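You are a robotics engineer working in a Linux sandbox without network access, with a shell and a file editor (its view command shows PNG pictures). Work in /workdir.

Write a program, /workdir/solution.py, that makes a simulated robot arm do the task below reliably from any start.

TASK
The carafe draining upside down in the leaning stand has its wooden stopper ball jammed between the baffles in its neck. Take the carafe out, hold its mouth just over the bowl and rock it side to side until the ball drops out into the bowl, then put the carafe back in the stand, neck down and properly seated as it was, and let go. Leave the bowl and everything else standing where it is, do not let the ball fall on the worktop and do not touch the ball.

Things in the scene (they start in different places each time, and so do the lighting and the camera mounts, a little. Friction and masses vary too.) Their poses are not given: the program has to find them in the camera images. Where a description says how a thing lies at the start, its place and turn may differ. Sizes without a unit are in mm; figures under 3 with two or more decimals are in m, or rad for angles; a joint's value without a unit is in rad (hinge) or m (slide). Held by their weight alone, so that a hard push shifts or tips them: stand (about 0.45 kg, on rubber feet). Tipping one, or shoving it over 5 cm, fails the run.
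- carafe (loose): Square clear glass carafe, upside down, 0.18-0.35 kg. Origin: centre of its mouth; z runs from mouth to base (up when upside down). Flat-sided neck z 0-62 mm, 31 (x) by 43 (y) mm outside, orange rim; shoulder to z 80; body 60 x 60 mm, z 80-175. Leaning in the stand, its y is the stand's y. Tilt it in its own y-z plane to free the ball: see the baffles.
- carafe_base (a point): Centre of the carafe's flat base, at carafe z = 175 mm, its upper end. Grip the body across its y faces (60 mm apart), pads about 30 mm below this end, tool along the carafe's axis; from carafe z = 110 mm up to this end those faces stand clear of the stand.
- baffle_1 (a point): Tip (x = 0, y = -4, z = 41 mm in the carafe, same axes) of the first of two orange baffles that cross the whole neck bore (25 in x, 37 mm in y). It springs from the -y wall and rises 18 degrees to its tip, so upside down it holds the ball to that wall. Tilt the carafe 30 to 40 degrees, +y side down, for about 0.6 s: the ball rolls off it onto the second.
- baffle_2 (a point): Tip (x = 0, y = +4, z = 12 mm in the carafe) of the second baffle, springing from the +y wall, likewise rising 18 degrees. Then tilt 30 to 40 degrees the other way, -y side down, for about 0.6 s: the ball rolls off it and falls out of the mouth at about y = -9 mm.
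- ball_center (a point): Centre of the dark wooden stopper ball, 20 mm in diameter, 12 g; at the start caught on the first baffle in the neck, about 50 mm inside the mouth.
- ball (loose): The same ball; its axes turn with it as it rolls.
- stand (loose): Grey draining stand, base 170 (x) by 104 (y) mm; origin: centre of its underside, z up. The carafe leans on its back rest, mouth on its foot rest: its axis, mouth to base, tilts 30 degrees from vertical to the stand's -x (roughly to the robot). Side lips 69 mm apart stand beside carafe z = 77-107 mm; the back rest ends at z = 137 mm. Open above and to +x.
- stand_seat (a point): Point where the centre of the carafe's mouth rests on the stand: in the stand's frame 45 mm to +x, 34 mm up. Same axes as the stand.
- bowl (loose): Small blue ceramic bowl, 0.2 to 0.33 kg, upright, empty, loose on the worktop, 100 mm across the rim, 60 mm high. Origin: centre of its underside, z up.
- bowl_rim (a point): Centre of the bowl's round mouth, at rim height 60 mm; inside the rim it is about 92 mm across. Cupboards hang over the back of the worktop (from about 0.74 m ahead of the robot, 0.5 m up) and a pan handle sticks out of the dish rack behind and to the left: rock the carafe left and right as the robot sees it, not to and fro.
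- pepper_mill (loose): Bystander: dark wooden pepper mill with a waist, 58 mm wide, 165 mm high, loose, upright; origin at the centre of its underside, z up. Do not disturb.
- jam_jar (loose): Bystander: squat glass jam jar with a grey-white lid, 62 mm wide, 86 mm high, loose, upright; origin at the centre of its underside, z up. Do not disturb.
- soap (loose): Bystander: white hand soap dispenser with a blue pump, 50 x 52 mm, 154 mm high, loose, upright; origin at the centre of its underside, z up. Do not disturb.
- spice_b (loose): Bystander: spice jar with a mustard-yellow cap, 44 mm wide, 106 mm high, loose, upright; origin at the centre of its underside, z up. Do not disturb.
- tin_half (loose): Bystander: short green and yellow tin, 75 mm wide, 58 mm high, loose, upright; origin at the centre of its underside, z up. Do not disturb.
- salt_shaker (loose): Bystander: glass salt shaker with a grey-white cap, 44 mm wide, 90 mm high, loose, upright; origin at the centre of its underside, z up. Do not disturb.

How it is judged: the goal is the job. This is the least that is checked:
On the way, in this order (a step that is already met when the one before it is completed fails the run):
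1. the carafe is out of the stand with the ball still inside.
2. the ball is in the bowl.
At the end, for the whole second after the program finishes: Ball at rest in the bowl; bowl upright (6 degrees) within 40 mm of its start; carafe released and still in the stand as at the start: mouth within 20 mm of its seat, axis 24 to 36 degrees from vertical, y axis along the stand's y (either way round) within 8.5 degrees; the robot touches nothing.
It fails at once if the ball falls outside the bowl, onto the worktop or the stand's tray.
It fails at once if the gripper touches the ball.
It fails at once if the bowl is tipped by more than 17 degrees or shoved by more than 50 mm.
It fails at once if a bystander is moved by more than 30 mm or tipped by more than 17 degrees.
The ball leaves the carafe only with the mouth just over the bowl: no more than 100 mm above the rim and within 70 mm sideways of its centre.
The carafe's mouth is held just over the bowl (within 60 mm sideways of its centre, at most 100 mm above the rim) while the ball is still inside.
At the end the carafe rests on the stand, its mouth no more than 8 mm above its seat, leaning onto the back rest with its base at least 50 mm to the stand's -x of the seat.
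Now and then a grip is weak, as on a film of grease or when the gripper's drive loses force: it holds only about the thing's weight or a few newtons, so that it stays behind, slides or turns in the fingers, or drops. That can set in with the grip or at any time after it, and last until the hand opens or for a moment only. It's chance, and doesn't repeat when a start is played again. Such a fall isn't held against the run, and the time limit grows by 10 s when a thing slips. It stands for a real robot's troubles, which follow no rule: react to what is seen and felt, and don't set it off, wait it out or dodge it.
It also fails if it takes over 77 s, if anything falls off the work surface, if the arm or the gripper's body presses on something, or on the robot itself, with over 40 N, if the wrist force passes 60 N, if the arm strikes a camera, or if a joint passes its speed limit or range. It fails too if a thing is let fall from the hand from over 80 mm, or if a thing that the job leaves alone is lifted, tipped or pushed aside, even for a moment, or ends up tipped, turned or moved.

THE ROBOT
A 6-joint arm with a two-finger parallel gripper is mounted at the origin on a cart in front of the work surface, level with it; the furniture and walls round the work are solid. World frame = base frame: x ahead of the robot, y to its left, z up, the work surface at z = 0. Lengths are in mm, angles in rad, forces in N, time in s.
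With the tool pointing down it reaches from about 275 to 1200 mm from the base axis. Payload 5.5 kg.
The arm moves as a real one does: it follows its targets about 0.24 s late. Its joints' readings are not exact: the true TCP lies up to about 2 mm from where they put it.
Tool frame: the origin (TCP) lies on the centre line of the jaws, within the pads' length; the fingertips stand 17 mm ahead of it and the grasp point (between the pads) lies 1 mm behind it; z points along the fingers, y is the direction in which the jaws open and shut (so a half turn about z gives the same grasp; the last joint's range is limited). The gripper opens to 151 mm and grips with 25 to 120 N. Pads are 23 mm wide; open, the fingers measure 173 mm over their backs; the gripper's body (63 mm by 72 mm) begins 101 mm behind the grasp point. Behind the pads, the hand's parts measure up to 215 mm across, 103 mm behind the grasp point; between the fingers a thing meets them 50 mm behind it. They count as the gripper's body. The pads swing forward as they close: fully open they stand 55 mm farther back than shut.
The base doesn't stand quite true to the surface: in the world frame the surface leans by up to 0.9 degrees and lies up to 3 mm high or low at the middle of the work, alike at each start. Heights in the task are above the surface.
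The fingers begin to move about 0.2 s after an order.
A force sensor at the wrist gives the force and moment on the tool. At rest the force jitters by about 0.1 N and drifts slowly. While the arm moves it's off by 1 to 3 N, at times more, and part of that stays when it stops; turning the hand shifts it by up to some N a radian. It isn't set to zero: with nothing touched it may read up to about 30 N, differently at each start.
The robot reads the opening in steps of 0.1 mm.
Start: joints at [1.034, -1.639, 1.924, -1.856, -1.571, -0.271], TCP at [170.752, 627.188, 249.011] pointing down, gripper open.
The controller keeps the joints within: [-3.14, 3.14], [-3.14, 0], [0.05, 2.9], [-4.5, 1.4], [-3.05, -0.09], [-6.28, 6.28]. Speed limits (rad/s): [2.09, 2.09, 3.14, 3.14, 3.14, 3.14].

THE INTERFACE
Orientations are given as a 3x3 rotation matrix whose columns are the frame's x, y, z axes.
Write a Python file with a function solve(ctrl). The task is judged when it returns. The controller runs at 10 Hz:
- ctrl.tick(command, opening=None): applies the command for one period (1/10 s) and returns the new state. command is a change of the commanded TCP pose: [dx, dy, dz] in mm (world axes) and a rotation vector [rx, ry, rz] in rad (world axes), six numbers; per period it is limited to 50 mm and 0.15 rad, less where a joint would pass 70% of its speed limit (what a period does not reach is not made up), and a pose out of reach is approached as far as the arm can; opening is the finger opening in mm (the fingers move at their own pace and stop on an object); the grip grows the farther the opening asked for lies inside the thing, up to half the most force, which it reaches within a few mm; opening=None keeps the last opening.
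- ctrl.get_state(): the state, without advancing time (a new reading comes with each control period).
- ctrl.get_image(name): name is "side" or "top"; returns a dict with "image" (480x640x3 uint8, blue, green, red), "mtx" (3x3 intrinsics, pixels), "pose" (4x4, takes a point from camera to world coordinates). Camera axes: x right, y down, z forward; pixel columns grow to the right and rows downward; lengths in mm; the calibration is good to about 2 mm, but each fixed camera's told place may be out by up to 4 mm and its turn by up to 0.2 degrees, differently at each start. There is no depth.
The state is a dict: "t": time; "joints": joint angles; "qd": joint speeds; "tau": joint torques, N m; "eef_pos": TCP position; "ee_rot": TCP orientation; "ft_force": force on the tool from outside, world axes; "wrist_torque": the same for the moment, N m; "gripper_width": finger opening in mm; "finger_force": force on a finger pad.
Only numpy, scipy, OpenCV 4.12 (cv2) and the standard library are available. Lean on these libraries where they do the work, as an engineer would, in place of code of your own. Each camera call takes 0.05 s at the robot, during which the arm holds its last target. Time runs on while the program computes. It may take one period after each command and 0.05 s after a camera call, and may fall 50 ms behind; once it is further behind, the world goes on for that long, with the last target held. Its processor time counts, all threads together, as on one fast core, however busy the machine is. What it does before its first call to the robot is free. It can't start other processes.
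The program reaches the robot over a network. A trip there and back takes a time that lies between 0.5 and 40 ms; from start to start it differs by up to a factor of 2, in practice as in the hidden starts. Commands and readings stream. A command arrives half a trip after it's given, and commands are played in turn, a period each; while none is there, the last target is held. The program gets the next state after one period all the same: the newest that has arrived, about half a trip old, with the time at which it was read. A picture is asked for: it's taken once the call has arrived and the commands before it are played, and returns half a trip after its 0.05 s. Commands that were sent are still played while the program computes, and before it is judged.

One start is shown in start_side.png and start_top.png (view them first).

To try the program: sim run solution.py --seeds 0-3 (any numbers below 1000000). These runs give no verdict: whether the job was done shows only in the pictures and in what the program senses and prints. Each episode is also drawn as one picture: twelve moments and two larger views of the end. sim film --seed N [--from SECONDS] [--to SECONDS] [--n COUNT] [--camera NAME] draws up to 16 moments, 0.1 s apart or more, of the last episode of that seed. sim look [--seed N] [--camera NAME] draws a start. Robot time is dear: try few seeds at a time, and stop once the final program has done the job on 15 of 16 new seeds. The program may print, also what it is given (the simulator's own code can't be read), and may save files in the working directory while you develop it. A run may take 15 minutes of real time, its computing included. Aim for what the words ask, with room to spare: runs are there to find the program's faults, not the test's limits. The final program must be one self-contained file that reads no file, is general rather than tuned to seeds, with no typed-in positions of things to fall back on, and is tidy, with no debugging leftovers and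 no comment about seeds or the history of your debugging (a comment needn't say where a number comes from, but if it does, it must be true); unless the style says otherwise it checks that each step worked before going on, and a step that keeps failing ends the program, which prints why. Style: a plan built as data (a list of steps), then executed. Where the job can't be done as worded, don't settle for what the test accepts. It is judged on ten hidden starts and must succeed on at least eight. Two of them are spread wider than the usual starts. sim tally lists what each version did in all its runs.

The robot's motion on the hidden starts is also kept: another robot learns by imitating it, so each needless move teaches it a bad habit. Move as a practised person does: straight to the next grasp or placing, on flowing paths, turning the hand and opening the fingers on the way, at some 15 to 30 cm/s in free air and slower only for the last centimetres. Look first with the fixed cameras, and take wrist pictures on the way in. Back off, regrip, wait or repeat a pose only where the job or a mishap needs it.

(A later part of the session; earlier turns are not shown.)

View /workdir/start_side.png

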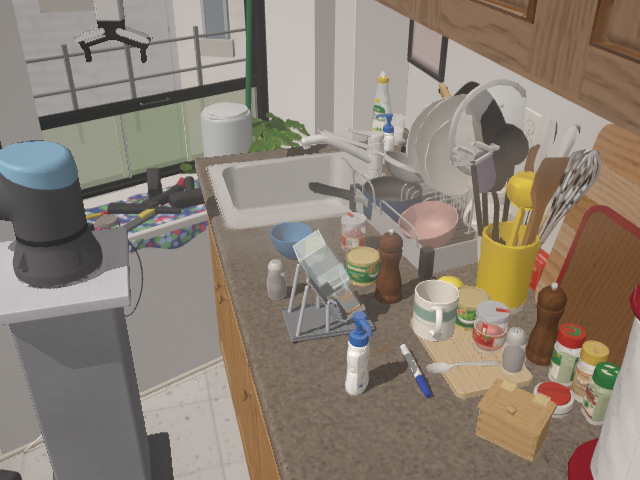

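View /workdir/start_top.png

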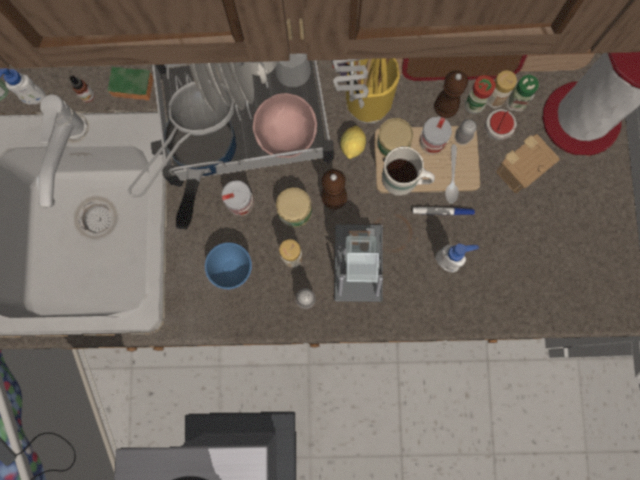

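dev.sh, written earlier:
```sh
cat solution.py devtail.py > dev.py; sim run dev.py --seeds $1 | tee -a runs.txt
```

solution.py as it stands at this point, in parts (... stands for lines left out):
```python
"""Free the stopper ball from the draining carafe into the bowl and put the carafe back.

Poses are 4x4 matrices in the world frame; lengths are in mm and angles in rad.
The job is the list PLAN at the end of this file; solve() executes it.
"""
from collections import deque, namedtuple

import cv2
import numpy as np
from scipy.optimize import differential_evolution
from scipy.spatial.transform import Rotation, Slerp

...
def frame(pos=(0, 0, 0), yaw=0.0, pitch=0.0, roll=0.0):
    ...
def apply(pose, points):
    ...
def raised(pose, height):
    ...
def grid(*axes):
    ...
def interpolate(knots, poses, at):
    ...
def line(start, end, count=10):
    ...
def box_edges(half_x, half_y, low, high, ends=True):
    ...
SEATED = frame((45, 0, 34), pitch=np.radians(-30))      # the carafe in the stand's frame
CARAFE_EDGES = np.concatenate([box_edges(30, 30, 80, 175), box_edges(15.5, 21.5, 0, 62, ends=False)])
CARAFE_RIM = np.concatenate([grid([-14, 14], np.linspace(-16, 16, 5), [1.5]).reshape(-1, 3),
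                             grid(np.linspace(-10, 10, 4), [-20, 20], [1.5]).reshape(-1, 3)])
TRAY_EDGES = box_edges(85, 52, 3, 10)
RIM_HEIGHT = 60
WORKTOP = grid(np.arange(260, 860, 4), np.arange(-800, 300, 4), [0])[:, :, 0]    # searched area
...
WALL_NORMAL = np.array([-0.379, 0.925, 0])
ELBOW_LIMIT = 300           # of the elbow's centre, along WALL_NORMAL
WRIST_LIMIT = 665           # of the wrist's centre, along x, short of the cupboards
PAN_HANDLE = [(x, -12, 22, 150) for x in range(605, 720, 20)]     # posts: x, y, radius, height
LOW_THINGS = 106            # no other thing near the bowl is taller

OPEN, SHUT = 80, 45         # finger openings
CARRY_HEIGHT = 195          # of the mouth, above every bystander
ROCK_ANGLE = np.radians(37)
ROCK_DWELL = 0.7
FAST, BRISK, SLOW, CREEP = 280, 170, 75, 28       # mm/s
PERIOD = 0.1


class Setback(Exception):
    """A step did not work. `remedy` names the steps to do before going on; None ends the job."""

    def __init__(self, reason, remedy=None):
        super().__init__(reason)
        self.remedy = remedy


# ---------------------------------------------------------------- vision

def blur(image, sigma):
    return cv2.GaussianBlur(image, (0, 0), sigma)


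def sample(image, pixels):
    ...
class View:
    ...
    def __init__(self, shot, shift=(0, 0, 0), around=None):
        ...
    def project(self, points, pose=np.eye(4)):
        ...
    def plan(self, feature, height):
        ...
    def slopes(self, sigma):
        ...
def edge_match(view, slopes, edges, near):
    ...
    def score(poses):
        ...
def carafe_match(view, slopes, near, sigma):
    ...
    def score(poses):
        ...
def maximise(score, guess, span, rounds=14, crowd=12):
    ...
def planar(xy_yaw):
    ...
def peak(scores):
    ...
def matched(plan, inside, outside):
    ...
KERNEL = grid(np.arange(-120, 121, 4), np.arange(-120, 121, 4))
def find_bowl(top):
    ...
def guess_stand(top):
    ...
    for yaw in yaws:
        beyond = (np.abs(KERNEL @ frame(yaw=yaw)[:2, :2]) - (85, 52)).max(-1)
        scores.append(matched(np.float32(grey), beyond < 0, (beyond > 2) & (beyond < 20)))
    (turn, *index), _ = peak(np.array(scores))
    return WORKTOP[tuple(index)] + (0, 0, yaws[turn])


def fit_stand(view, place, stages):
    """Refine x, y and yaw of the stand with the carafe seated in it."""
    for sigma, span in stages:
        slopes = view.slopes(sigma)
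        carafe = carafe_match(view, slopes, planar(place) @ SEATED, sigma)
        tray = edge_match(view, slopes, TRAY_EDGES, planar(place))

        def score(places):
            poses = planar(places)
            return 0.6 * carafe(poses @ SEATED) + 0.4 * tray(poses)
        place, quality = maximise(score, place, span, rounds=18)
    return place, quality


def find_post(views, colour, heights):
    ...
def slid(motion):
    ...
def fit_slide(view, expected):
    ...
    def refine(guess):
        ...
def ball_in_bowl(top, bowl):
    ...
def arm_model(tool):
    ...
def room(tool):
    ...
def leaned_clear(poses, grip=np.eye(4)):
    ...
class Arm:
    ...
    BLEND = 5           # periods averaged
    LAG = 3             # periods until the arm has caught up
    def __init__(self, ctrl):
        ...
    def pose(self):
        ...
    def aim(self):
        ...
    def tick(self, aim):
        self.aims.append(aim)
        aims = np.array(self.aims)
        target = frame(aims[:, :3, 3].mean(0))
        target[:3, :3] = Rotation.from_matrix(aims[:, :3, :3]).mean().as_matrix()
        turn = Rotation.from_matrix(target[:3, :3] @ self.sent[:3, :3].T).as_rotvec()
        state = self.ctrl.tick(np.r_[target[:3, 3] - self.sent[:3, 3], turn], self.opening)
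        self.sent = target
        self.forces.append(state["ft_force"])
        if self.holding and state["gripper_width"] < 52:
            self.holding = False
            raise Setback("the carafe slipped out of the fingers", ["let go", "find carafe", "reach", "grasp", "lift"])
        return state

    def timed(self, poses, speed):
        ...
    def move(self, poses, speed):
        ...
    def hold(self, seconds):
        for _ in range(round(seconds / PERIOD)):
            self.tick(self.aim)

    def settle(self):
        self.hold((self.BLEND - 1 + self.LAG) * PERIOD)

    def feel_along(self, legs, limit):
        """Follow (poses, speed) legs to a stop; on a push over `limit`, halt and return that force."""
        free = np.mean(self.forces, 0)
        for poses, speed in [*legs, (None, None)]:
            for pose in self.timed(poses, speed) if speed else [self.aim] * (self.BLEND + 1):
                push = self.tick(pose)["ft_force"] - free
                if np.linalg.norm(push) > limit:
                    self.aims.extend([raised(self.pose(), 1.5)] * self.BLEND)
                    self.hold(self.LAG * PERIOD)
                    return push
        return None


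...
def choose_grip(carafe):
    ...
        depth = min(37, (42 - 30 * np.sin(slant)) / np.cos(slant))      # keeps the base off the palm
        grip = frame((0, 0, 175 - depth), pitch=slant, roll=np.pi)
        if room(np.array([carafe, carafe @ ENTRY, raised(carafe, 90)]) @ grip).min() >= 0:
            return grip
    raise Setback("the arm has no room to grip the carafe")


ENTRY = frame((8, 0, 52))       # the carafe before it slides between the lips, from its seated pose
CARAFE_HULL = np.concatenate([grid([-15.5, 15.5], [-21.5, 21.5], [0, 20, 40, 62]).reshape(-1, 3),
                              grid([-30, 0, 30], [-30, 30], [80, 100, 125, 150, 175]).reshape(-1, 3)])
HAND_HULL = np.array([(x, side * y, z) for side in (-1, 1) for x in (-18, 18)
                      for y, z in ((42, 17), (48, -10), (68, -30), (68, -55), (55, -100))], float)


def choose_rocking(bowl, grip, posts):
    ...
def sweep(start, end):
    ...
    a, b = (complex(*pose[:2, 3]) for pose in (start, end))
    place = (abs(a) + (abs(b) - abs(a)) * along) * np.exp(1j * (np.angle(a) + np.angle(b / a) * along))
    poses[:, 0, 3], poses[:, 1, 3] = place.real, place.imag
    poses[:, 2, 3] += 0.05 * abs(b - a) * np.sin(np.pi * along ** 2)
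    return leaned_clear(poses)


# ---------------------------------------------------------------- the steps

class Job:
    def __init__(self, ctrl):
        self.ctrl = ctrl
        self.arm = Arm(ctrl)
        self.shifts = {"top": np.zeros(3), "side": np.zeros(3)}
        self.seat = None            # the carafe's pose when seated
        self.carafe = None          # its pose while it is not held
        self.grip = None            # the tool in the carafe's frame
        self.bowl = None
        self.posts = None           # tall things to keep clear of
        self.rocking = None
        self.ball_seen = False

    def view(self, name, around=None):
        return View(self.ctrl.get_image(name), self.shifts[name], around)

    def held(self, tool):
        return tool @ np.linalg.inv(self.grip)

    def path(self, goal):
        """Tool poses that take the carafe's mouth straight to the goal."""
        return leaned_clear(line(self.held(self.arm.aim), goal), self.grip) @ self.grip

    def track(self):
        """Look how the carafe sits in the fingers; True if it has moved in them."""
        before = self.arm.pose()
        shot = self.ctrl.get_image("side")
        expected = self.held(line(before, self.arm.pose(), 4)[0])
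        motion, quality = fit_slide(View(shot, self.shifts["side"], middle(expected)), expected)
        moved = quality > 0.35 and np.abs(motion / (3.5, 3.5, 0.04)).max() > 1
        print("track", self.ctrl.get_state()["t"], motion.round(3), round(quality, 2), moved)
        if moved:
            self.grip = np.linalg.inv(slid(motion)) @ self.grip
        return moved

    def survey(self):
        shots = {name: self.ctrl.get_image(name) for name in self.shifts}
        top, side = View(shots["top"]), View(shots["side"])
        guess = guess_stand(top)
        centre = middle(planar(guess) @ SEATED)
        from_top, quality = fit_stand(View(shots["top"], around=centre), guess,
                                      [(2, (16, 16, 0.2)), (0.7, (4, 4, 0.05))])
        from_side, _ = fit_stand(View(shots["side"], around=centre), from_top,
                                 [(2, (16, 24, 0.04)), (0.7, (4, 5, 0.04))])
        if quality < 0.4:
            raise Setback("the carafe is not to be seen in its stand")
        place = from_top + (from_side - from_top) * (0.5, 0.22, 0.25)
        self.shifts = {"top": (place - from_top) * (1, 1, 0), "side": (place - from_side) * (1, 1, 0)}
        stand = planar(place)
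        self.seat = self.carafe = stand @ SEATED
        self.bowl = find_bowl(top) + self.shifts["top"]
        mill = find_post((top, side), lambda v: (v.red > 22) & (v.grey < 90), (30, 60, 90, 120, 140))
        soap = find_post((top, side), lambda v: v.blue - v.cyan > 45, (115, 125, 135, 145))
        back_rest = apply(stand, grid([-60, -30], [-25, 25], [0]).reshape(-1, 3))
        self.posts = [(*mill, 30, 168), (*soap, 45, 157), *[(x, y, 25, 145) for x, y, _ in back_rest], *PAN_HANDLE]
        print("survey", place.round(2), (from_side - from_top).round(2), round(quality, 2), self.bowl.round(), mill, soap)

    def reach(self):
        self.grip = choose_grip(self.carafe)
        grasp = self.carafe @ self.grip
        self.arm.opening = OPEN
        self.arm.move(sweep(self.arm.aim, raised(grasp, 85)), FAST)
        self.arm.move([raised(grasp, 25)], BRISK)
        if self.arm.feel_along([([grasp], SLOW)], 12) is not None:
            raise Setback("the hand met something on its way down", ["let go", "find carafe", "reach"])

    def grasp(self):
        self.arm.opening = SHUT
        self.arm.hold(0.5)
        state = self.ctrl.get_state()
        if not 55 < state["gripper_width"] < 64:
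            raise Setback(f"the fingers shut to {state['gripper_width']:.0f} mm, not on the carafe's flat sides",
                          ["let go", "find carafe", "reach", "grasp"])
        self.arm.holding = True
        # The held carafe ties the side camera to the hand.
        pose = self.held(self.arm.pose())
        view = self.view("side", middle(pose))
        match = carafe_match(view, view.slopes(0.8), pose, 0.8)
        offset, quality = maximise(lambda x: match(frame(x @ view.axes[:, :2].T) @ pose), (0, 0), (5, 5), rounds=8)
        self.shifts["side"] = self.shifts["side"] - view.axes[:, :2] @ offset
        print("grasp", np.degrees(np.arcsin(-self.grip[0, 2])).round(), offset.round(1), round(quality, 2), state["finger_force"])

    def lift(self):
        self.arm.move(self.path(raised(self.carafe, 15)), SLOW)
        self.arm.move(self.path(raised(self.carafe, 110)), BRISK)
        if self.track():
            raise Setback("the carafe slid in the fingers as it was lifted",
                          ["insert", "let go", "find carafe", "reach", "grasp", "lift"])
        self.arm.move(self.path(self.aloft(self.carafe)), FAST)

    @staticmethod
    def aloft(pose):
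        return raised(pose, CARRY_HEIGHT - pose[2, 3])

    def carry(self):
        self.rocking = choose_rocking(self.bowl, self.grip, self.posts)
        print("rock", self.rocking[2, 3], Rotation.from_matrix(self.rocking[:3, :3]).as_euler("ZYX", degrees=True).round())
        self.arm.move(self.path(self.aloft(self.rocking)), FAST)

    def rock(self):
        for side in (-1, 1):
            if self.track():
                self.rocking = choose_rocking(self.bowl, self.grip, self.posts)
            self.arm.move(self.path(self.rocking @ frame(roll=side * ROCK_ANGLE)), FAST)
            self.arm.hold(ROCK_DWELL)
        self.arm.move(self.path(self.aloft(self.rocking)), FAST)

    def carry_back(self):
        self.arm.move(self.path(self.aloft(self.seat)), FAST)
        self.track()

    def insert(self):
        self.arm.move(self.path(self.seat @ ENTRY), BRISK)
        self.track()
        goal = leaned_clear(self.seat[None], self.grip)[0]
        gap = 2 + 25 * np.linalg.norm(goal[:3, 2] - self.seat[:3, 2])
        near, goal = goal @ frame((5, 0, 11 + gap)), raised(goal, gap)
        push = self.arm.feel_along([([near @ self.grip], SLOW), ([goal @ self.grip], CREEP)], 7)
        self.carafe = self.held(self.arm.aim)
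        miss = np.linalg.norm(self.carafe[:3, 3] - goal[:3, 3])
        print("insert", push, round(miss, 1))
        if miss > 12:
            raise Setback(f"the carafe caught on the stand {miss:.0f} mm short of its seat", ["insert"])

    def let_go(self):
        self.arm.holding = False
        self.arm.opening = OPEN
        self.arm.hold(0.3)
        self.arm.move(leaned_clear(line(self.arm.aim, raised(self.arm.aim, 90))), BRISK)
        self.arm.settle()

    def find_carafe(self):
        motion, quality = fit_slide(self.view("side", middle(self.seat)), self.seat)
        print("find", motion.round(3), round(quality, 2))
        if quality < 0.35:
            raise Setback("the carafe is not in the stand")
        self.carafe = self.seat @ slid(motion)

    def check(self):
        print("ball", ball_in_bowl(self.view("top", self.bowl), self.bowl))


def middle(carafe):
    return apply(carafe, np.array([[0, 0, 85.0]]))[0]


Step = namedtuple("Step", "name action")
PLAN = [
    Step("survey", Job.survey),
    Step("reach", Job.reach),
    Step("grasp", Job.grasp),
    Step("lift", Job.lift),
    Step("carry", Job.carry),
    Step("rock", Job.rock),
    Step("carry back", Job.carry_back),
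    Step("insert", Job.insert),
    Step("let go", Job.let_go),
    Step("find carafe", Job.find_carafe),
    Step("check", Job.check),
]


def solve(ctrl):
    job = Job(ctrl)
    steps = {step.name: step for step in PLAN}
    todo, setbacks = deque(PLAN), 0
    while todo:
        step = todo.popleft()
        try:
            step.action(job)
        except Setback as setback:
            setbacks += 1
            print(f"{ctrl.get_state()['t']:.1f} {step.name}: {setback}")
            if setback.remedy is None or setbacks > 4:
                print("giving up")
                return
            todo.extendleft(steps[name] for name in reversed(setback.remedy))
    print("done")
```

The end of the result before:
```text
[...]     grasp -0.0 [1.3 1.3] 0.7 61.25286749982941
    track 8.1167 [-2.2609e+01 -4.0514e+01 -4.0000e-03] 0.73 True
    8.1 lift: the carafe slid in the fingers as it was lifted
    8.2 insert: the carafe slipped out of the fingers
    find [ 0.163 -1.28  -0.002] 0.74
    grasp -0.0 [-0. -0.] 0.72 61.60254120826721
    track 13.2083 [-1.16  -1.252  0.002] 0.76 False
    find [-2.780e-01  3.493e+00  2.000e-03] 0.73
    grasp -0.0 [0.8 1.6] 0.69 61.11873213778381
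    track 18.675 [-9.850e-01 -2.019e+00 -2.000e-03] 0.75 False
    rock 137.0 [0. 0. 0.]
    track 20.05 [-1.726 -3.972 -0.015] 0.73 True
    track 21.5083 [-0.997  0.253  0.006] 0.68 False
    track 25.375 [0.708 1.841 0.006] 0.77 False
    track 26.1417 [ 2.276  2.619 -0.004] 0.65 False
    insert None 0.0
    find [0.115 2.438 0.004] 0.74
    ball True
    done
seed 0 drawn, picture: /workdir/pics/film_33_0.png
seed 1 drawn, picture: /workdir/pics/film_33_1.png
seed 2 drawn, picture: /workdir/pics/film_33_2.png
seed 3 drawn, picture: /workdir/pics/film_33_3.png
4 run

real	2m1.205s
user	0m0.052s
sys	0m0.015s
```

```bash
cd /workdir; cat > lg.py <<'E'
import pickle,numpy as np,sys
np.set_printoptions(precision=2,suppress=True,linewidth=200)
def load(f):
    out=[]
    with open(f,'rb') as h:
        while True:
            try: out.append(pickle.load(h))
            except Exception: return out
if __name__=='__main__':
    L=load(sys.argv[1]);a,b=map(float,sys.argv[2:4]);f0=None
    for e in L:
        s=e[-1]
        if a<=s['t']<=b:
            if f0 is None:f0=s
            print(e[0],round(s['t'],3),s['eef_pos'],s['ft_force']-f0['ft_force'],s['wrist_torque']-f0['wrist_torque'],round(s['gripper_width'],1),round(s['finger_force'],1), (e[1],e[3]['t']) if e[0]=='img' else e[2])
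E
python3 lg.py logs/r1799217631.743.pkl 6 9; python3 lg.py logs/r1799217631.743.pkl 11.2 13.5;python3 lg.py logs/r1799217631.743.pkl 25 29
```

```text
tick 6.075 [ 451.19 -415.97  170.54] [0. 0. 0.] [0. 0. 0.] 80.0 0.0 80
tick 6.175 [ 451.09 -416.02  164.36] [-0.29 -0.18  0.19] [ 0.01 -0.01 -0.  ] 80.0 0.0 80
tick 6.275 [ 451.06 -416.01  159.87] [-0.14  0.33 -0.16] [-0.01 -0.02 -0.01] 80.0 0.0 80
tick 6.375 [ 451.04 -415.99  156.76] [-0.26  0.6  -0.5 ] [-0.01  0.   -0.  ] 80.0 0.0 80
tick 6.475 [ 451.04 -415.98  154.96] [-0.36  0.04  0.29] [ 0.01 -0.01  0.02] 80.0 0.0 80
tick 6.575 [ 451.04 -416.    154.15] [-0.24  0.56  0.56] [ 0.01 -0.03  0.01] 80.0 0.0 45
tick 6.675 [ 451.04 -416.01  153.78] [-0.23  0.48  0.77] [-0.   -0.04  0.  ] 80.0 0.0 45
tick 6.775 [ 451.04 -416.01  153.61] [-3.52  8.06  6.25] [ 2.52 -0.01  1.44] 67.1 2.8 45
tick 6.875 [ 451.06 -416.39  153.97] [-5.97  2.2   7.36] [0.78 0.5  0.46] 59.0 61.2 45
tick 6.975 [ 451.02 -416.4   153.94] [-6.17  2.34  7.75] [0.79 0.44 0.46] 59.0 61.3 45
img 7.033 [ 451.06 -416.22  153.8 ] [-1.74  0.73  3.3 ] [ 0.25 -0.27  0.12] 58.8 65.9 ('side', 6.975)
tick 7.133 [ 451.08 -416.05  153.59] [ 0.46 -0.55 -0.38] [-0.19 -0.24 -0.14] 59.9 8.9 45
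tick 7.233 [ 451.03 -416.02  153.79] [ 0.1  -0.71 -0.68] [-0.2   0.05 -0.13] 59.9 6.6 45
tick 7.333 [ 451.01 -415.99  154.68] [-0.67 -0.48 -0.62] [-0.15  0.08 -0.09] 59.9 6.5 45
tick 7.433 [ 451.01 -415.99  156.42] [-0.14 -0.24 -1.26] [-0.17  0.08 -0.1 ] 59.9 6.5 45
tick 7.533 [ 451.   -415.97  159.69] [ 0.72 -0.53 -1.14] [-0.2   0.1  -0.13] 59.9 6.5 45
tick 7.633 [ 450.99 -415.99  165.29] [ 0.15  0.11 -1.28] [-0.15  0.11 -0.1 ] 59.9 6.5 45
tick 7.733 [ 451.02 -416.02  173.38] [-0.  -0.5 -0.8] [-0.06  0.09 -0.05] 59.9 5.5 45
tick 7.833 [ 451.03 -416.12  183.88] [ 0.27 -0.5  -0.83] [ 0.01  0.08 -0.02] 59.9 4.2 45
tick 7.933 [ 451.06 -416.22  196.6 ] [-0.65  0.74 -0.11] [0.02 0.09 0.  ] 59.7 6.3 45
img 7.992 [ 451.09 -416.3   204.85] [-1.19  0.27 -0.64] [ 0.    0.1  -0.01] 59.6 6.5 ('side', 7.9333)
tick 8.217 [ 451.11 -416.41  227.02] [-0.53  0.2  -0.28] [ 0.01 -0.05 -0.01] 45.0 0.0 45
tick 8.317 [ 450.5  -416.12  232.74] [-0.15 -0.22  0.05] [ 0.02 -0.01 -0.01] 45.0 0.0 80
tick 8.417 [ 449.28 -416.25  240.22] [-0.37 -0.31 -0.16] [ 0.02 -0.04 -0.01] 45.0 0.0 80
tick 8.517 [ 447.69 -416.42  247.26] [0.57 0.22 0.5 ] [ 0.01 -0.07  0.01] 57.9 0.0 80
tick 8.617 [ 445.9  -416.55  252.44] [-0.44  0.41  0.49] [ 0.01 -0.07  0.01] 73.9 0.0 80
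tick 8.717 [ 444.03 -416.62  255.83] [-0.6   0.37 -0.2 ] [ 0.   -0.02  0.  ] 80.0 0.0 80
tick 8.817 [ 442.64 -416.6   259.34] [-0.18  0.18 -0.7 ] [ 0.01  0.03 -0.01] 80.0 0.0 80
tick 8.917 [ 441.92 -416.64  264.86] [-0.25 -0.03 -0.61] [-0.    0.02  0.01] 80.0 0.0 80
tick 11.283 [ 451.77 -416.09  169.62] [0. 0. 0.] [0. 0. 0.] 80.0 0.0 80
tick 11.383 [ 451.77 -416.01  163.35] [0.25 0.38 1.05] [ 0.   -0.03  0.  ] 80.0 0.0 80
tick 11.483 [ 451.75 -415.98  158.81] [-0.65  0.36  0.18] [ 0.01 -0.01  0.  ] 80.0 0.0 80
tick 11.583 [ 451.75 -415.96  155.69] [-0.17  0.42  1.  ] [-0.   -0.03 -0.  ] 80.0 0.0 80
tick 11.683 [ 451.76 -415.94  153.92] [0.09 0.24 0.56] [ 0.   -0.03  0.  ] 80.0 0.0 80
tick 11.783 [ 451.77 -415.93  153.07] [-0.26 -0.02  0.75] [-0.   -0.04 -0.  ] 80.0 0.0 45
tick 11.883 [ 451.76 -415.97  152.71] [0.22 0.28 0.97] [ 0.   -0.04 -0.  ] 80.0 0.0 45
tick 11.983 [ 451.77 -415.97  152.57] [0.52 0.37 0.58] [-0.01 -0.03  0.  ] 67.1 0.0 45
tick 12.083 [ 451.77 -416.28  152.84] [-5.05  1.7   7.9 ] [0.94 0.42 0.56] 59.0 61.6 45
tick 12.183 [ 451.75 -416.28  152.82] [-5.22  1.62  8.26] [0.96 0.39 0.56] 59.0 61.6 45
img 12.25 [ 451.76 -416.29  152.83] [-3.96  0.87  6.99] [0.61 0.26 0.36] 59.0 61.9 ('side', 12.1833)
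tick 12.35 [ 451.76 -416.3   152.82] [-3.82  0.94  6.71] [0.56 0.25 0.31] 59.0 61.9 45
tick 12.45 [ 451.73 -416.22  152.96] [-0.37 -0.82  0.35] [-0.26  0.32 -0.14] 59.0 63.2 45
tick 12.55 [ 451.64 -415.78  153.41] [-0.01  0.34 -2.35] [-0.01  0.6   0.01] 58.8 63.8 45
tick 12.65 [ 451.62 -415.69  155.07] [ 0.28 -0.06 -2.56] [-0.05  0.6  -0.  ] 58.8 63.8 45
tick 12.75 [ 451.62 -415.69  158.35] [ 0.31 -0.14 -2.74] [-0.05  0.63  0.  ] 58.8 63.8 45
tick 12.85 [ 451.62 -415.67  163.91] [ 0.19  0.12 -3.11] [-0.03  0.63  0.  ] 58.8 63.8 45
tick 12.95 [ 451.64 -415.76  172.04] [ 1.2   0.6  -2.76] [-0.05  0.63 -0.  ] 58.8 63.8 45
tick 13.05 [ 451.64 -415.87  182.53] [ 0.35  0.35 -2.7 ] [-0.02  0.61  0.02] 58.8 63.8 45
tick 13.15 [ 451.67 -415.98  195.25] [ 1.    0.07 -2.88] [-0.03  0.61  0.  ] 58.8 63.8 45
img 13.208 [ 451.7  -416.08  203.52] [-0.4   0.83 -2.35] [-0.04  0.6   0.  ] 58.8 63.8 ('side', 13.15)
tick 13.308 [ 451.76 -416.29  216.91] [-0.26 -0.13 -1.33] [-0.05  0.51 -0.01] 58.8 63.8 45
tick 13.408 [ 451.69 -416.09  229.18] [ 0.14 -0.12 -2.46] [-0.02  0.65  0.01] 58.8 63.8 45
tick 25.008 [ 520.95 -239.86  333.8 ] [0. 0. 0.] [0. 0. 0.] 58.8 65.5 45
tick 25.108 [ 511.8  -261.99  333.02] [ 0.57 -0.18 -1.22] [-0.06  0.26  0.02] 58.8 65.6 45
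tick 25.208 [ 502.37 -285.31  331.56] [-0.35 -1.27 -0.66] [-0.11  0.49 -0.  ] 58.8 65.6 45
tick 25.308 [ 492.93 -309.14  329.59] [-0.86 -2.46  0.07] [-0.16  0.69 -0.01] 58.8 65.6 45
img 25.375 [ 486.69 -325.17  328.08] [ 0.45 -1.38 -0.57] [-0.16  0.84 -0.01] 58.8 65.6 ('side', 25.3083)
tick 25.475 [ 478.32 -346.06  326.  ] [-0.7  -2.44 -0.61] [-0.31  1.13 -0.06] 58.8 65.6 45
tick 25.575 [ 471.56 -363.    323.62] [-0.74 -1.7   0.47] [-0.18  1.13 -0.01] 58.8 65.6 45
tick 25.675 [ 464.82 -379.36  318.9 ] [-0.35 -3.03  0.52] [-0.28  1.32 -0.06] 58.8 65.6 45
tick 25.775 [ 458.35 -393.64  311.6 ] [-1.32 -2.2  -0.08] [-0.34  1.47 -0.07] 58.8 65.6 45
tick 25.875 [ 452.73 -404.53  301.87] [-1.71 -2.39  0.32] [-0.37  1.55 -0.09] 58.8 65.6 45
tick 25.975 [ 448.17 -411.19  289.53] [-0.95 -2.68 -1.67] [-0.33  1.62 -0.08] 58.8 65.6 45
tick 26.075 [ 444.57 -414.46  275.28] [-1.78 -1.58 -1.44] [-0.26  1.65 -0.03] 58.8 65.6 45
img 26.142 [ 442.49 -415.6   265.19] [-0.15 -1.34 -0.81] [-0.26  1.63 -0.03] 58.8 65.6 ('side', 26.075)
tick 26.242 [ 439.88 -416.24  251.7 ] [-1.31 -1.09 -1.29] [-0.19  1.73  0.01] 58.8 65.6 45
tick 26.342 [ 438.12 -416.8   240.75] [-0.15 -2.21 -0.88] [-0.21  1.6   0.  ] 58.8 65.6 45
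tick 26.442 [ 436.8  -417.01  229.1 ] [-0.41 -0.98 -1.24] [-0.2   1.67  0.01] 58.8 65.6 45
tick 26.542 [ 436.18 -417.04  217.79] [-1.   -1.34 -1.09] [-0.21  1.68  0.01] 58.8 65.6 45
tick 26.642 [ 436.53 -417.    207.79] [-0.76 -1.64 -1.56] [-0.19  1.72 -0.  ] 58.8 65.6 45
tick 26.742 [ 437.81 -416.83  199.31] [-0.9  -1.79 -1.27] [-0.21  1.7  -0.  ] 58.8 65.6 45
tick 26.842 [ 439.91 -416.67  192.26] [-0.59 -1.52 -0.89] [-0.2   1.67 -0.01] 58.8 65.6 45
tick 26.942 [ 442.26 -416.49  186.05] [-0.11 -1.22 -1.4 ] [-0.19  1.63  0.  ] 58.8 65.6 45
tick 27.042 [ 444.49 -416.3   180.6 ] [-0.39 -1.85 -1.02] [-0.21  1.63  0.01] 58.8 65.6 45
tick 27.142 [ 446.4  -416.15  175.86] [-0.46 -1.88 -1.52] [-0.2   1.63 -0.01] 58.8 65.6 45
tick 27.242 [ 447.91 -416.02  171.88] [-0.71 -1.08 -1.3 ] [-0.19  1.64  0.  ] 58.8 65.6 45
tick 27.342 [ 448.97 -415.95  168.54] [-0.81 -1.63 -1.2 ] [-0.22  1.64 -0.01] 58.8 65.6 45
tick 27.442 [ 449.7  -415.89  165.85] [-0.75 -1.62 -1.54] [-0.19  1.64 -0.  ] 58.8 65.6 45
tick 27.542 [ 450.18 -415.84  163.71] [-0.75 -1.45 -1.9 ] [-0.19  1.64 -0.01] 58.8 65.6 45
tick 27.642 [ 450.53 -415.8   162.08] [-0.62 -1.78 -1.24] [-0.21  1.64 -0.01] 58.8 65.6 45
tick 27.742 [ 450.76 -415.8   160.99] [-0.16 -1.83 -1.35] [-0.2   1.64 -0.01] 58.8 65.6 45
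tick 27.842 [ 450.89 -415.78  160.32] [-0.63 -2.02 -1.16] [-0.21  1.64 -0.01] 58.8 65.6 45
tick 27.942 [ 450.94 -415.78  160.02] [-0.57 -2.17 -1.  ] [-0.21  1.63 -0.01] 58.8 65.6 80
tick 28.042 [ 450.97 -415.79  159.88] [-0.79 -1.95 -0.83] [-0.21  1.64  0.  ] 58.8 65.6 80
tick 28.142 [ 451.1  -415.96  160.07] [-0.52 -2.01  1.99] [-0.16  1.06 -0.02] 71.9 0.0 80
tick 28.242 [ 451.11 -416.02  160.15] [-0.71 -1.97  1.66] [-0.18  1.08 -0.01] 80.0 0.0 80
tick 28.342 [ 451.1  -415.95  160.94] [-0.72 -1.59  1.87] [-0.16  1.09 -0.01] 80.0 0.0 80
tick 28.442 [ 451.09 -415.93  163.65] [ 0.02 -1.39  1.11] [-0.17  1.1  -0.01] 80.0 0.0 80
tick 28.542 [ 451.1  -415.95  168.89] [-0.2  -1.57  0.85] [-0.18  1.1  -0.01] 80.0 0.0 80
tick 28.642 [ 451.11 -416.02  176.89] [-0.21 -1.36  0.98] [-0.16  1.1  -0.01] 80.0 0.0 80
tick 28.742 [ 451.13 -416.13  187.77] [-0.42 -1.79  1.11] [-0.16  1.08 -0.01] 80.0 0.0 80
tick 28.842 [ 451.16 -416.29  200.78] [-0.79 -1.94  1.21] [-0.17  1.08 -0.  ] 80.0 0.0 80
tick 28.942 [ 451.21 -416.4   214.15] [-0.84 -2.18  1.48] [-0.17  1.03 -0.01] 80.0 0.0 80
```

```bash
cd /workdir; python3 - <<'E'
s=open('solution.py').read()
a=s.index("class Setback");b=s.index("# ---------------------------------------------------------------- vision")
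s=s[:a]+'''class Setback(Exception):
    """A step did not work. `remedy` is the key in REMEDIES of the plan to go on with; None ends the job."""

    def __init__(self, reason, remedy=None):
        super().__init__(reason)
        self.remedy = remedy


'''+s[b:]
s=s.replace('''raise Setback("the carafe slipped out of the fingers", ["let go", "find carafe", "reach", "grasp", "lift"])''','''raise Setback("the carafe slipped out of the fingers", "look afresh")''')
s=s.replace('''    def feel_along(''','''    def halt(self):
        """Stop where the arm is now, easing off upwards."""
        self.aims.extend([raised(self.pose(), 1.5)] * self.BLEND)
        self.hold(self.LAG * PERIOD)

    def feel_along(''').replace('''                    self.aims.extend([raised(self.pose(), 1.5)] * self.BLEND)
                    self.hold(self.LAG * PERIOD)
''','''                    self.halt()
''')
s=s.replace("ENTRY = frame((8, 0, 52)) ","ENTRY = frame((8, 0, 40)) ")
s=s.replace('''def fit_stand(view, place, stages):
    """Refine x, y and yaw of the stand with the carafe seated in it."""''','''def fit_stand(view, place, stages, carafe_share=0.6):
    """Refine x, y and yaw of the stand from its tray and from the carafe seated in it."""''').replace("0.6 * carafe(poses @ SEATED) + 0.4 * tray(poses)","carafe_share * carafe(poses @ SEATED) + (1 - carafe_share) * tray(poses)")
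a=s.index("# ---------------------------------------------------------------- the steps")
s=s[:a]+'''# ---------------------------------------------------------------- the steps

def middle(carafe):
    return apply(carafe, np.array([[0, 0, 85.0]]))[0]


def aloft(pose):
    return raised(pose, CARRY_HEIGHT - pose[2, 3])


def distance(pose, other):
    return np.linalg.norm(pose[:3, 3] - other[:3, 3])


class Job:
    """What is known of the scene, and the steps that act on it."""

    def __init__(self, ctrl):
        self.ctrl = ctrl
        self.arm = Arm(ctrl)
        self.shifts = {"top": np.zeros(3), "side": np.zeros(3)}
        self.place = None           # x, y and yaw of the stand
        self.carafe = None          # the carafe's pose while it is not held
        self.grip = None            # the tool in the carafe's frame
        self.bowl = None
        self.posts = None           # tall things to keep clear of
        self.rocking = None         # the carafe's pose midway through the rocking
        self.ball_delivered = False

    @property
    def seat(self):
        return planar(self.place) @ SEATED

    @property
    def over_stand(self):
        return aloft(self.seat @ frame(pitch=np.radians(15)))

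    def view(self, name, around=None):
        return View(self.ctrl.get_image(name), self.shifts[name], around)

    def held(self, tool):
        return tool @ np.linalg.inv(self.grip)

    def path(self, goal):
        """Tool poses that take the carafe's mouth straight to the goal."""
        return leaned_clear(line(self.held(self.arm.aim), goal), self.grip) @ self.grip

    def track(self, tolerance):
        """Look how the carafe sits in the fingers; True if it has moved by more than the tolerance."""
        expected = self.held(self.arm.pose())
        motion, quality = fit_slide(self.view("side", middle(expected)), expected)
        moved = quality > 0.4 and np.abs(motion * (1, 1, 90)).max() > tolerance
        print("track", self.ctrl.get_state()["t"], motion.round(3).tolist(), round(quality, 2), moved, round(self.ctrl.get_state()["finger_force"]))  # DBG
        if moved:
            self.grip = np.linalg.inv(slid(motion)) @ self.grip
        return moved

    def look_for_ball(self):
        seen = self.ball_delivered or ball_in_bowl(self.view("top", self.bowl), self.bowl)
        print("ball", seen)  # DBG
        self.ball_delivered = bool(seen)
        return seen

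    def look_at_stand(self):
        """Find the carafe in or about its seat; True if it is properly seated."""
        motion, quality = fit_slide(self.view("side", middle(self.seat)), self.seat)
        print("find", motion.round(3).tolist(), round(quality, 2))  # DBG
        self.carafe = self.seat @ slid(motion) if quality > 0.4 else None
        return self.carafe is not None and distance(self.carafe, self.seat) < 8 and abs(motion[2]) < 0.06

    def survey(self):
        """Find the stand, the bowl and the tall bystanders, and make the two cameras agree."""
        shots = {name: self.ctrl.get_image(name) for name in self.shifts}
        top, side = View(shots["top"]), View(shots["side"])
        guess = guess_stand(top)
        centre = middle(planar(guess) @ SEATED)
        from_top, quality = fit_stand(View(shots["top"], around=centre), guess,
                                      [(2, (16, 16, 0.2)), (0.7, (4, 4, 0.05))])
        if quality < 0.4:
            raise Setback("the carafe is not to be seen in its stand")
        from_side, _ = fit_stand(View(shots["side"], around=centre), from_top,
                                 [(2, (16, 24, 0.04)), (0.7, (4, 5, 0.04))])
        self.place = from_top + (from_side - from_top) * (0.5, 0.22, 0.25)
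        self.shifts = {"top": (self.place - from_top) * (1, 1, 0), "side": (self.place - from_side) * (1, 1, 0)}
        self.carafe = self.seat
        self.bowl = find_bowl(top) + self.shifts["top"]
        mill = find_post((top, side), lambda v: (v.red > 22) & (v.grey < 90), (30, 60, 90, 120, 140))
        soap = find_post((top, side), lambda v: v.blue - v.cyan > 45, (115, 125, 135, 145))
        back_rest = apply(planar(self.place), grid([-60, -30], [-25, 25], [0]).reshape(-1, 3))
        self.posts = [(*mill, 30, 168), (*soap, 45, 157), *[(x, y, 25, 145) for x, y, _ in back_rest], *PAN_HANDLE]
        print("survey", self.place.round(2).tolist(), (from_side - from_top).round(2).tolist(), round(quality, 2), self.bowl.round(), mill, soap)  # DBG

    def reach(self):
        self.grip = choose_grip(self.carafe)
        grasp = self.carafe @ self.grip
        self.arm.opening = OPEN
        if distance(self.arm.aim, grasp) > 100:
            self.arm.move(sweep(self.arm.aim, raised(grasp, 85)), FAST)
            self.arm.move([raised(grasp, 25)], BRISK)
        if self.arm.feel_along([([grasp], SLOW)], 12) is not None:
            raise Setback("the hand met something on its way down", "look afresh")

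    def grasp(self):
        for opening, seconds in ((70, 0.1), (62, 0.1), (SHUT, 0.4)):
            self.arm.opening = opening
            self.arm.hold(seconds)
        width = self.ctrl.get_state()["gripper_width"]
        if not 55 < width < 64:
            raise Setback(f"the fingers shut to {width:.0f} mm, not on the carafe's flat sides", "look afresh")
        self.arm.holding = True
        # The carafe, now centred in the fingers, ties the side camera to the hand.
        pose = self.held(self.arm.pose())
        view = self.view("side", middle(pose))
        match = carafe_match(view, view.slopes(0.8), pose, 0.8)
        across = view.axes[:, :2]
        offset, quality = maximise(lambda x: match(frame(x @ across.T) @ pose), (0, 0), (5, 5), rounds=8)
        self.shifts["side"] = self.shifts["side"] - across @ offset
        print("grasp", np.degrees(np.arcsin(-self.grip[0, 2])).round(), offset.round(1), round(quality, 2))  # DBG

    def lift(self):
        for height, speed in ((15, SLOW), (85, BRISK)):
            for pose in self.arm.timed(self.path(raised(self.carafe, height)), speed):
                if self.ctrl.get_state()["finger_force"] < FIRM:
                    raise Setback("the grip is weak", "grip again")
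                self.arm.tick(pose)
        if self.track(4):
            raise Setback("the carafe slid in the fingers as it was lifted", "grip again")

    def carry(self):
        self.arm.move(self.path(self.over_stand), FAST)
        self.rocking = choose_rocking(self.bowl, self.grip, self.posts)
        print("rock", self.rocking[2, 3], Rotation.from_matrix(self.rocking[:3, :3]).as_euler("ZYX", degrees=True).round())  # DBG
        self.arm.move(self.path(aloft(self.rocking)), FAST)

    def rock(self):
        """Tilt the +y side down, then the -y side, about the mouth."""
        for side in (-1, 1):
            if self.track(7):
                self.rocking = choose_rocking(self.bowl, self.grip, self.posts)
            self.arm.move(self.path(self.rocking @ frame(roll=side * ROCK_ANGLE)), FAST)
            self.arm.hold(ROCK_DWELL)

    def carry_back(self):
        self.arm.move(self.path(aloft(self.rocking)), FAST)
        self.arm.move(self.path(self.over_stand), FAST)
        self.track(6)
        if self.look_for_ball() is False:
            raise Setback("the bowl is still empty", "rock again")

    def line_up(self):
        """Bring the carafe to just above the lips, allowing for any slip in the fingers."""
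        self.arm.move(self.path(self.seat @ ENTRY), BRISK)
        for tolerance in (3, 4):
            if not self.track(tolerance):
                break
            self.arm.move(self.path(self.seat @ ENTRY), SLOW)
            self.arm.settle()

    def seat_carafe(self):
        """Slide the carafe down between the lips to a hair above its seat, or until it is felt to land."""
        goal = leaned_clear(self.seat[None], self.grip)[0]
        gap = 2 + 20 * np.linalg.norm(goal[:3, 2] - self.seat[:3, 2])     # a tilted rim reaches lower
        near, goal = goal @ frame((5, 0, 10 + gap)), raised(goal, gap)
        legs = [([near @ self.grip], SLOW), ([goal @ self.grip], CREEP)]
        if self.held(self.arm.aim)[2, 3] < near[2, 3]:
            legs = legs[1:]
        push = self.arm.feel_along(legs, 7)
        miss = distance(self.held(self.arm.aim), goal)
        print("seat", push, round(miss, 1), round(gap, 1))  # DBG
        if miss > 14:
            raise Setback(f"the carafe caught on the stand {miss:.0f} mm short of its seat", "seat again")

    def release(self):
        self.arm.holding = False
        self.arm.opening = OPEN
        self.arm.hold(0.3)

    def withdraw(self):
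        self.arm.move(leaned_clear(line(self.arm.aim, raised(self.arm.aim, 90))), BRISK)
        self.arm.settle()

    def check(self):
        if not self.look_at_stand():
            raise Setback("the carafe is not properly seated", "look afresh")
        if not self.look_for_ball():
            raise Setback("the ball is not to be seen in the bowl", "look afresh")

    def stop_lifting(self):
        self.arm.halt()
        self.track(3)

    def refind(self):
        self.arm.hold(0.2)
        self.look_at_stand()
        if self.carafe is None:
            raise Setback("the carafe is not in the stand", "look afresh")

    def stand_back(self):
        """Take the hand up and to the right, out of both cameras' way."""
        over = raised(self.arm.aim, max(330 - self.arm.aim[2, 3], 0))
        aside = frame((480, min(self.place[1], self.bowl[1]) - 220, 340), roll=np.pi)
        self.arm.move(leaned_clear(line(self.arm.aim, over)), BRISK)
        self.arm.move(leaned_clear(line(over, aside)), FAST)
        self.arm.settle()

    def take_stock(self):
        """Measure the scene again after a mishap and go on with whatever is still to do."""
        top = self.view("top")
        self.bowl = find_bowl(top)
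        place, _ = fit_stand(top, self.place, [(2, (30, 30, 0.25)), (0.7, (4, 4, 0.05))], carafe_share=0)
        if np.abs((place - self.place) * (1, 1, 60)).max() > 3:
            self.place = place
        seated, delivered = self.look_at_stand(), self.look_for_ball()
        if self.carafe is None:
            raise Setback("the carafe has fallen and is not in the stand")
        if not delivered:
            raise Setback("the ball is not in the bowl", "start again")
        if not seated:
            raise Setback("the carafe lies askew in the stand", "reseat")


# ---------------------------------------------------------------- the plan

TAKE = [Job.reach, Job.grasp, Job.lift]
EMPTY = [Job.carry, Job.rock, Job.carry_back]
PUT_BACK = [Job.line_up, Job.seat_carafe, Job.release, Job.withdraw, Job.check]

PLAN = [Job.survey, *TAKE, *EMPTY, *PUT_BACK]

REMEDIES = {
    "grip again": [Job.stop_lifting, Job.seat_carafe, Job.release, Job.refind, *TAKE, *EMPTY, *PUT_BACK],
    "rock again": [*EMPTY, *PUT_BACK],
    "seat again": PUT_BACK,
    "look afresh": [Job.release, Job.stand_back, Job.take_stock],
    "start again": [*TAKE, *EMPTY, *PUT_BACK],
    "reseat": [*TAKE, *PUT_BACK],
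}
MAX_TRIES = 3       # of each remedy


def solve(ctrl):
    job = Job(ctrl)
    todo, tries = deque(PLAN), Counter()
    while todo:
        step = todo.popleft()
        if step in EMPTY and job.ball_delivered:
            continue
        try:
            step(job)
        except Setback as setback:
            tries[setback.remedy] += 1
            if setback.remedy is None or tries[setback.remedy] > MAX_TRIES:
                print(f"Gave up at '{step.__name__}': {setback}.")
                return
            print(ctrl.get_state()["t"])  # DBG
            print(f"At '{step.__name__}' {setback}: {setback.remedy}.")
            todo = deque(REMEDIES[setback.remedy])
    print("Done: the ball is in the bowl and the carafe is back in its stand.")
'''
s=s.replace("from collections import deque, namedtuple","from collections import Counter, deque")
s=s.replace("CARRY_HEIGHT = 195 ","FIRM = 25                   # N on a pad; less is a weak grip\nCARRY_HEIGHT = 195 ")
open('solution.py','w').write(s)
E
time bash dev.sh 4-11 | grep -v drawn
```

```text
seed 4: ran (18.39 s, 0.55 s of it while the program computed)
  peaks (forces smoothed over 0.04 s; joint_speed as a share of its limit): {'wrist_N': 9.36, 'joint_speed': 0.29}
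  printed:
    /workdir/logs/r1799217938.416.pkl
    survey [472.85, -208.32, -0.34] [3.37, -0.37, 0.02] 0.63 [ 590. -304.    0.] [ 696. -364.] [ 640. -124.]
    grasp 26.0 [0.9 1.4] 0.72
    track 7.125 [0.495, 0.519, 0.003] 0.75 False 64
    rock 95.0 [  0. -16.   0.]
    track 8.0833 [1.491, -0.886, -0.002] 0.74 False 64
    track 9.6 [-1.006, -0.352, -0.017] 0.84 False 65
    track 12.9667 [-0.582, 0.243, -0.004] 0.77 False 65
    ball None
    track 13.975 [-0.659, -1.804, -0.007] 0.69 False 65
    seat None 0.0 2.0
    find [-0.161, -0.108, 0.001] 0.73
    ball True
    Done: the ball is in the bowl and the carafe is back in its stand.
seed 5: ran (20.22 s, 0.62 s of it while the program computed)
  peaks (forces smoothed over 0.04 s; joint_speed as a share of its limit): {'wrist_N': 10.35, 'joint_speed': 0.42}
  printed:
    /workdir/logs/r1799217938.424.pkl
    survey [472.29, -301.38, -0.17] [0.32, 5.76, 0.01] 0.61 [468. -23.   0.] [ 592. -104.] [ 528. -524.]
    grasp 10.0 [1.1 0.7] 0.64
    track 7.6583 [0.773, 0.952, -0.003] 0.64 False 64
    rock 88.0 [0. 0. 0.]
    track 9.3417 [-4.491, 1.78, -0.053] 0.65 False 64
    track 10.8083 [-2.395, -0.809, -0.001] 0.76 False 65
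    track 14.775 [0.36, -0.307, 0.002] 0.61 False 65
    ball None
    track 15.8 [-0.562, -1.075, -0.022] 0.65 False 65
    seat None 0.0 2.0
    find [-0.122, -0.017, -0.005] 0.63
    ball True
    Done: the ball is in the bowl and the carafe is back in its stand.
seed 6: ran (18.25 s, 0.39 s of it while the program computed)
  peaks (forces smoothed over 0.04 s; joint_speed as a share of its limit): {'wrist_N': 10.27, 'joint_speed': 0.3}
  printed:
    /workdir/logs/r1799217938.415.pkl
    survey [504.94, -231.12, -0.1] [5.26, 6.63, 0.02] 0.57 [ 643. -279.    0.] [ 564. -352.] [ 456. -404.]
    grasp 16.0 [0.4 0.3] 0.74
    track 7.2333 [-0.192, 0.067, -0.016] 0.78 False 64
    rock 144.0 [  0. -12.   0.]
    track 8.0917 [1.204, 0.466, -0.009] 0.85 False 64
    track 9.55 [-0.27, 0.763, -0.02] 0.84 False 65
    track 12.8083 [-1.633, 2.152, -0.007] 0.81 False 65
    ball None
    track 13.8333 [-0.856, -1.084, -0.007] 0.81 False 65
    seat None 0.0 2.0
    find [0.286, -0.035, -0.009] 0.75
    ball True
    Done: the ball is in the bowl and the carafe is back in its stand.
seed 7: ran (22.91 s, 0.68 s of it while the program computed)
  peaks (forces smoothed over 0.04 s; joint_speed as a share of its limit): {'wrist_N': 11.41, 'joint_speed': 0.38}
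  printed:
    /workdir/logs/r1799217938.429.pkl
    survey [517.29, -287.74, -0.22] [-2.7, 3.34, -0.01] 0.59 [547. -43.   0.] [640. -96.] [ 492. -548.]
    grasp 6.0 [0.6 0.4] 0.7
    6.8333
    At 'lift' the grip is weak: grip again.
    track 7.2 [-0.261, -0.521, -0.003] 0.7 False 7
    seat None 0.0 2.0
    find [0.069, -0.673, -0.0] 0.69
    grasp 6.0 [-0.2 -0.5] 0.7
    track 10.6833 [0.559, 0.005, -0.012] 0.7 False 64
    rock 95.0 [0. 0. 0.]
    track 12.0417 [-0.52, -0.542, -0.009] 0.72 False 64
    track 13.6167 [-0.952, -2.893, 0.015] 0.68 False 65
    track 17.4667 [0.067, -2.96, -0.014] 0.73 False 65
    ball None
    track 18.4917 [-1.332, -2.173, -0.008] 0.71 False 65
    seat None 0.0 2.0
    find [0.008, -0.661, -0.005] 0.71
    ball True
    Done: the ball is in the bowl and the carafe is back in its stand.
seed 8: ran (19.37 s, 0.38 s of it while the program computed)
  peaks (forces smoothed over 0.04 s; joint_speed as a share of its limit): {'wrist_N': 8.56, 'joint_speed': 0.32}
  printed:
    /workdir/logs/r1799218013.287.pkl
    survey [539.19, -172.67, 0.23] [4.23, -3.96, -0.0] 0.64 [ 454. -441.    0.] [ 676. -144.] [ 552. -524.]
    grasp 12.0 [1.4 1.2] 0.65
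    track 7.0083 [0.14, 0.117, -0.008] 0.77 False 64
    rock 88.0 [0. 0. 0.]
    track 8.5667 [-0.331, -1.202, -0.008] 0.72 False 64
    track 10.0333 [-0.252, -0.43, -0.004] 0.72 False 65
    track 14.0 [0.515, -0.157, -0.012] 0.71 False 65
    ball True
    track 15.0083 [-0.931, -1.343, -0.007] 0.74 False 65
    seat None 0.0 2.0
    find [0.182, 0.679, -0.011] 0.64
    ball True
    Done: the ball is in the bowl and the carafe is back in its stand.
seed 9: ran (19.82 s, 0.35 s of it while the program computed)
  peaks (forces smoothed over 0.04 s; joint_speed as a share of its limit): {'wrist_N': 9.92, 'joint_speed': 0.46}
  printed:
    /workdir/logs/r1799218015.600.pkl
    survey [546.54, -310.77, 0.21] [-8.41, 3.04, -0.02] 0.67 [588. -63.   0.] [ 692. -204.] [ 648. -276.]
    grasp -0.0 [-0.3  0. ] 0.58
    track 7.6 [-0.208, -0.324, -0.01] 0.71 False 64
    rock 144.0 [-20.  -8.   0.]
    track 9.0667 [-0.045, -0.492, -0.007] 0.71 False 64
    track 10.525 [-0.455, 0.115, -0.006] 0.68 False 65
    track 14.3833 [0.13, -1.056, -0.009] 0.7 False 65
    ball None
    track 15.4 [-0.908, -1.107, -0.015] 0.61 False 65
    seat None 0.0 2.0
    find [0.402, -0.535, -0.006] 0.56
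    ball True
    Done: the ball is in the bowl and the carafe is back in its stand.
seed 10: ran (18.16 s, 0.26 s of it while the program computed)
  peaks (forces smoothed over 0.04 s; joint_speed as a share of its limit): {'wrist_N': 8.87, 'joint_speed': 0.32}
  printed:
    /workdir/logs/r1799218015.749.pkl
    survey [569.09, -210.31, -0.28] [0.94, 7.97, 0.03] 0.61 [ 616. -346.    0.] [ 676. -116.] [ 696. -276.]
    grasp 8.0 [ 0.5 -0.9] 0.66
    track 6.9917 [0.304, 0.224, -0.004] 0.68 False 64
    rock 95.0 [  0. -16.   0.]
    track 7.95 [0.894, -0.522, -0.003] 0.68 False 64
    track 9.4167 [-0.796, -0.22, -0.008] 0.78 False 65
    track 12.775 [-0.534, 0.232, -0.001] 0.68 False 65
    ball True
    track 13.7917 [-0.655, -1.428, -0.008] 0.68 False 65
    seat None 0.0 2.0
    find [0.448, 0.604, -0.005] 0.66
    ball True
    Done: the ball is in the bowl and the carafe is back in its stand.
seed 11: ran (18.39 s, 0.25 s of it while the program computed)
  peaks (forces smoothed over 0.04 s; joint_speed as a share of its limit): {'wrist_N': 10.43, 'joint_speed': 0.27}
  printed:
    /workdir/logs/r1799218030.178.pkl
    survey [544.2, -208.46, -0.38] [7.27, 8.69, 0.02] 0.68 [ 588. -354.    0.] [ 680. -148.] [ 684. -320.]
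    grasp 14.0 [0.5 0.1] 0.7
    track 6.9833 [0.045, -0.616, -0.0] 0.73 False 64
    rock 88.0 [ 0. -4.  0.]
    track 8.0417 [0.655, 0.04, 0.002] 0.71 False 64
    track 9.5 [-0.274, -0.327, -0.012] 0.81 False 65
    track 12.9667 [-0.137, -0.376, -0.005] 0.8 False 65
    ball None
    track 13.975 [1.37, 0.79, 0.001] 0.63 False 65
    seat None 0.0 2.0
    find [-0.309, -0.172, 0.005] 0.66
    ball True
    Done: the ball is in the bowl and the carafe is back in its stand.
8 run

real	3m2.533s
user	0m0.062s
sys	0m0.043s
```

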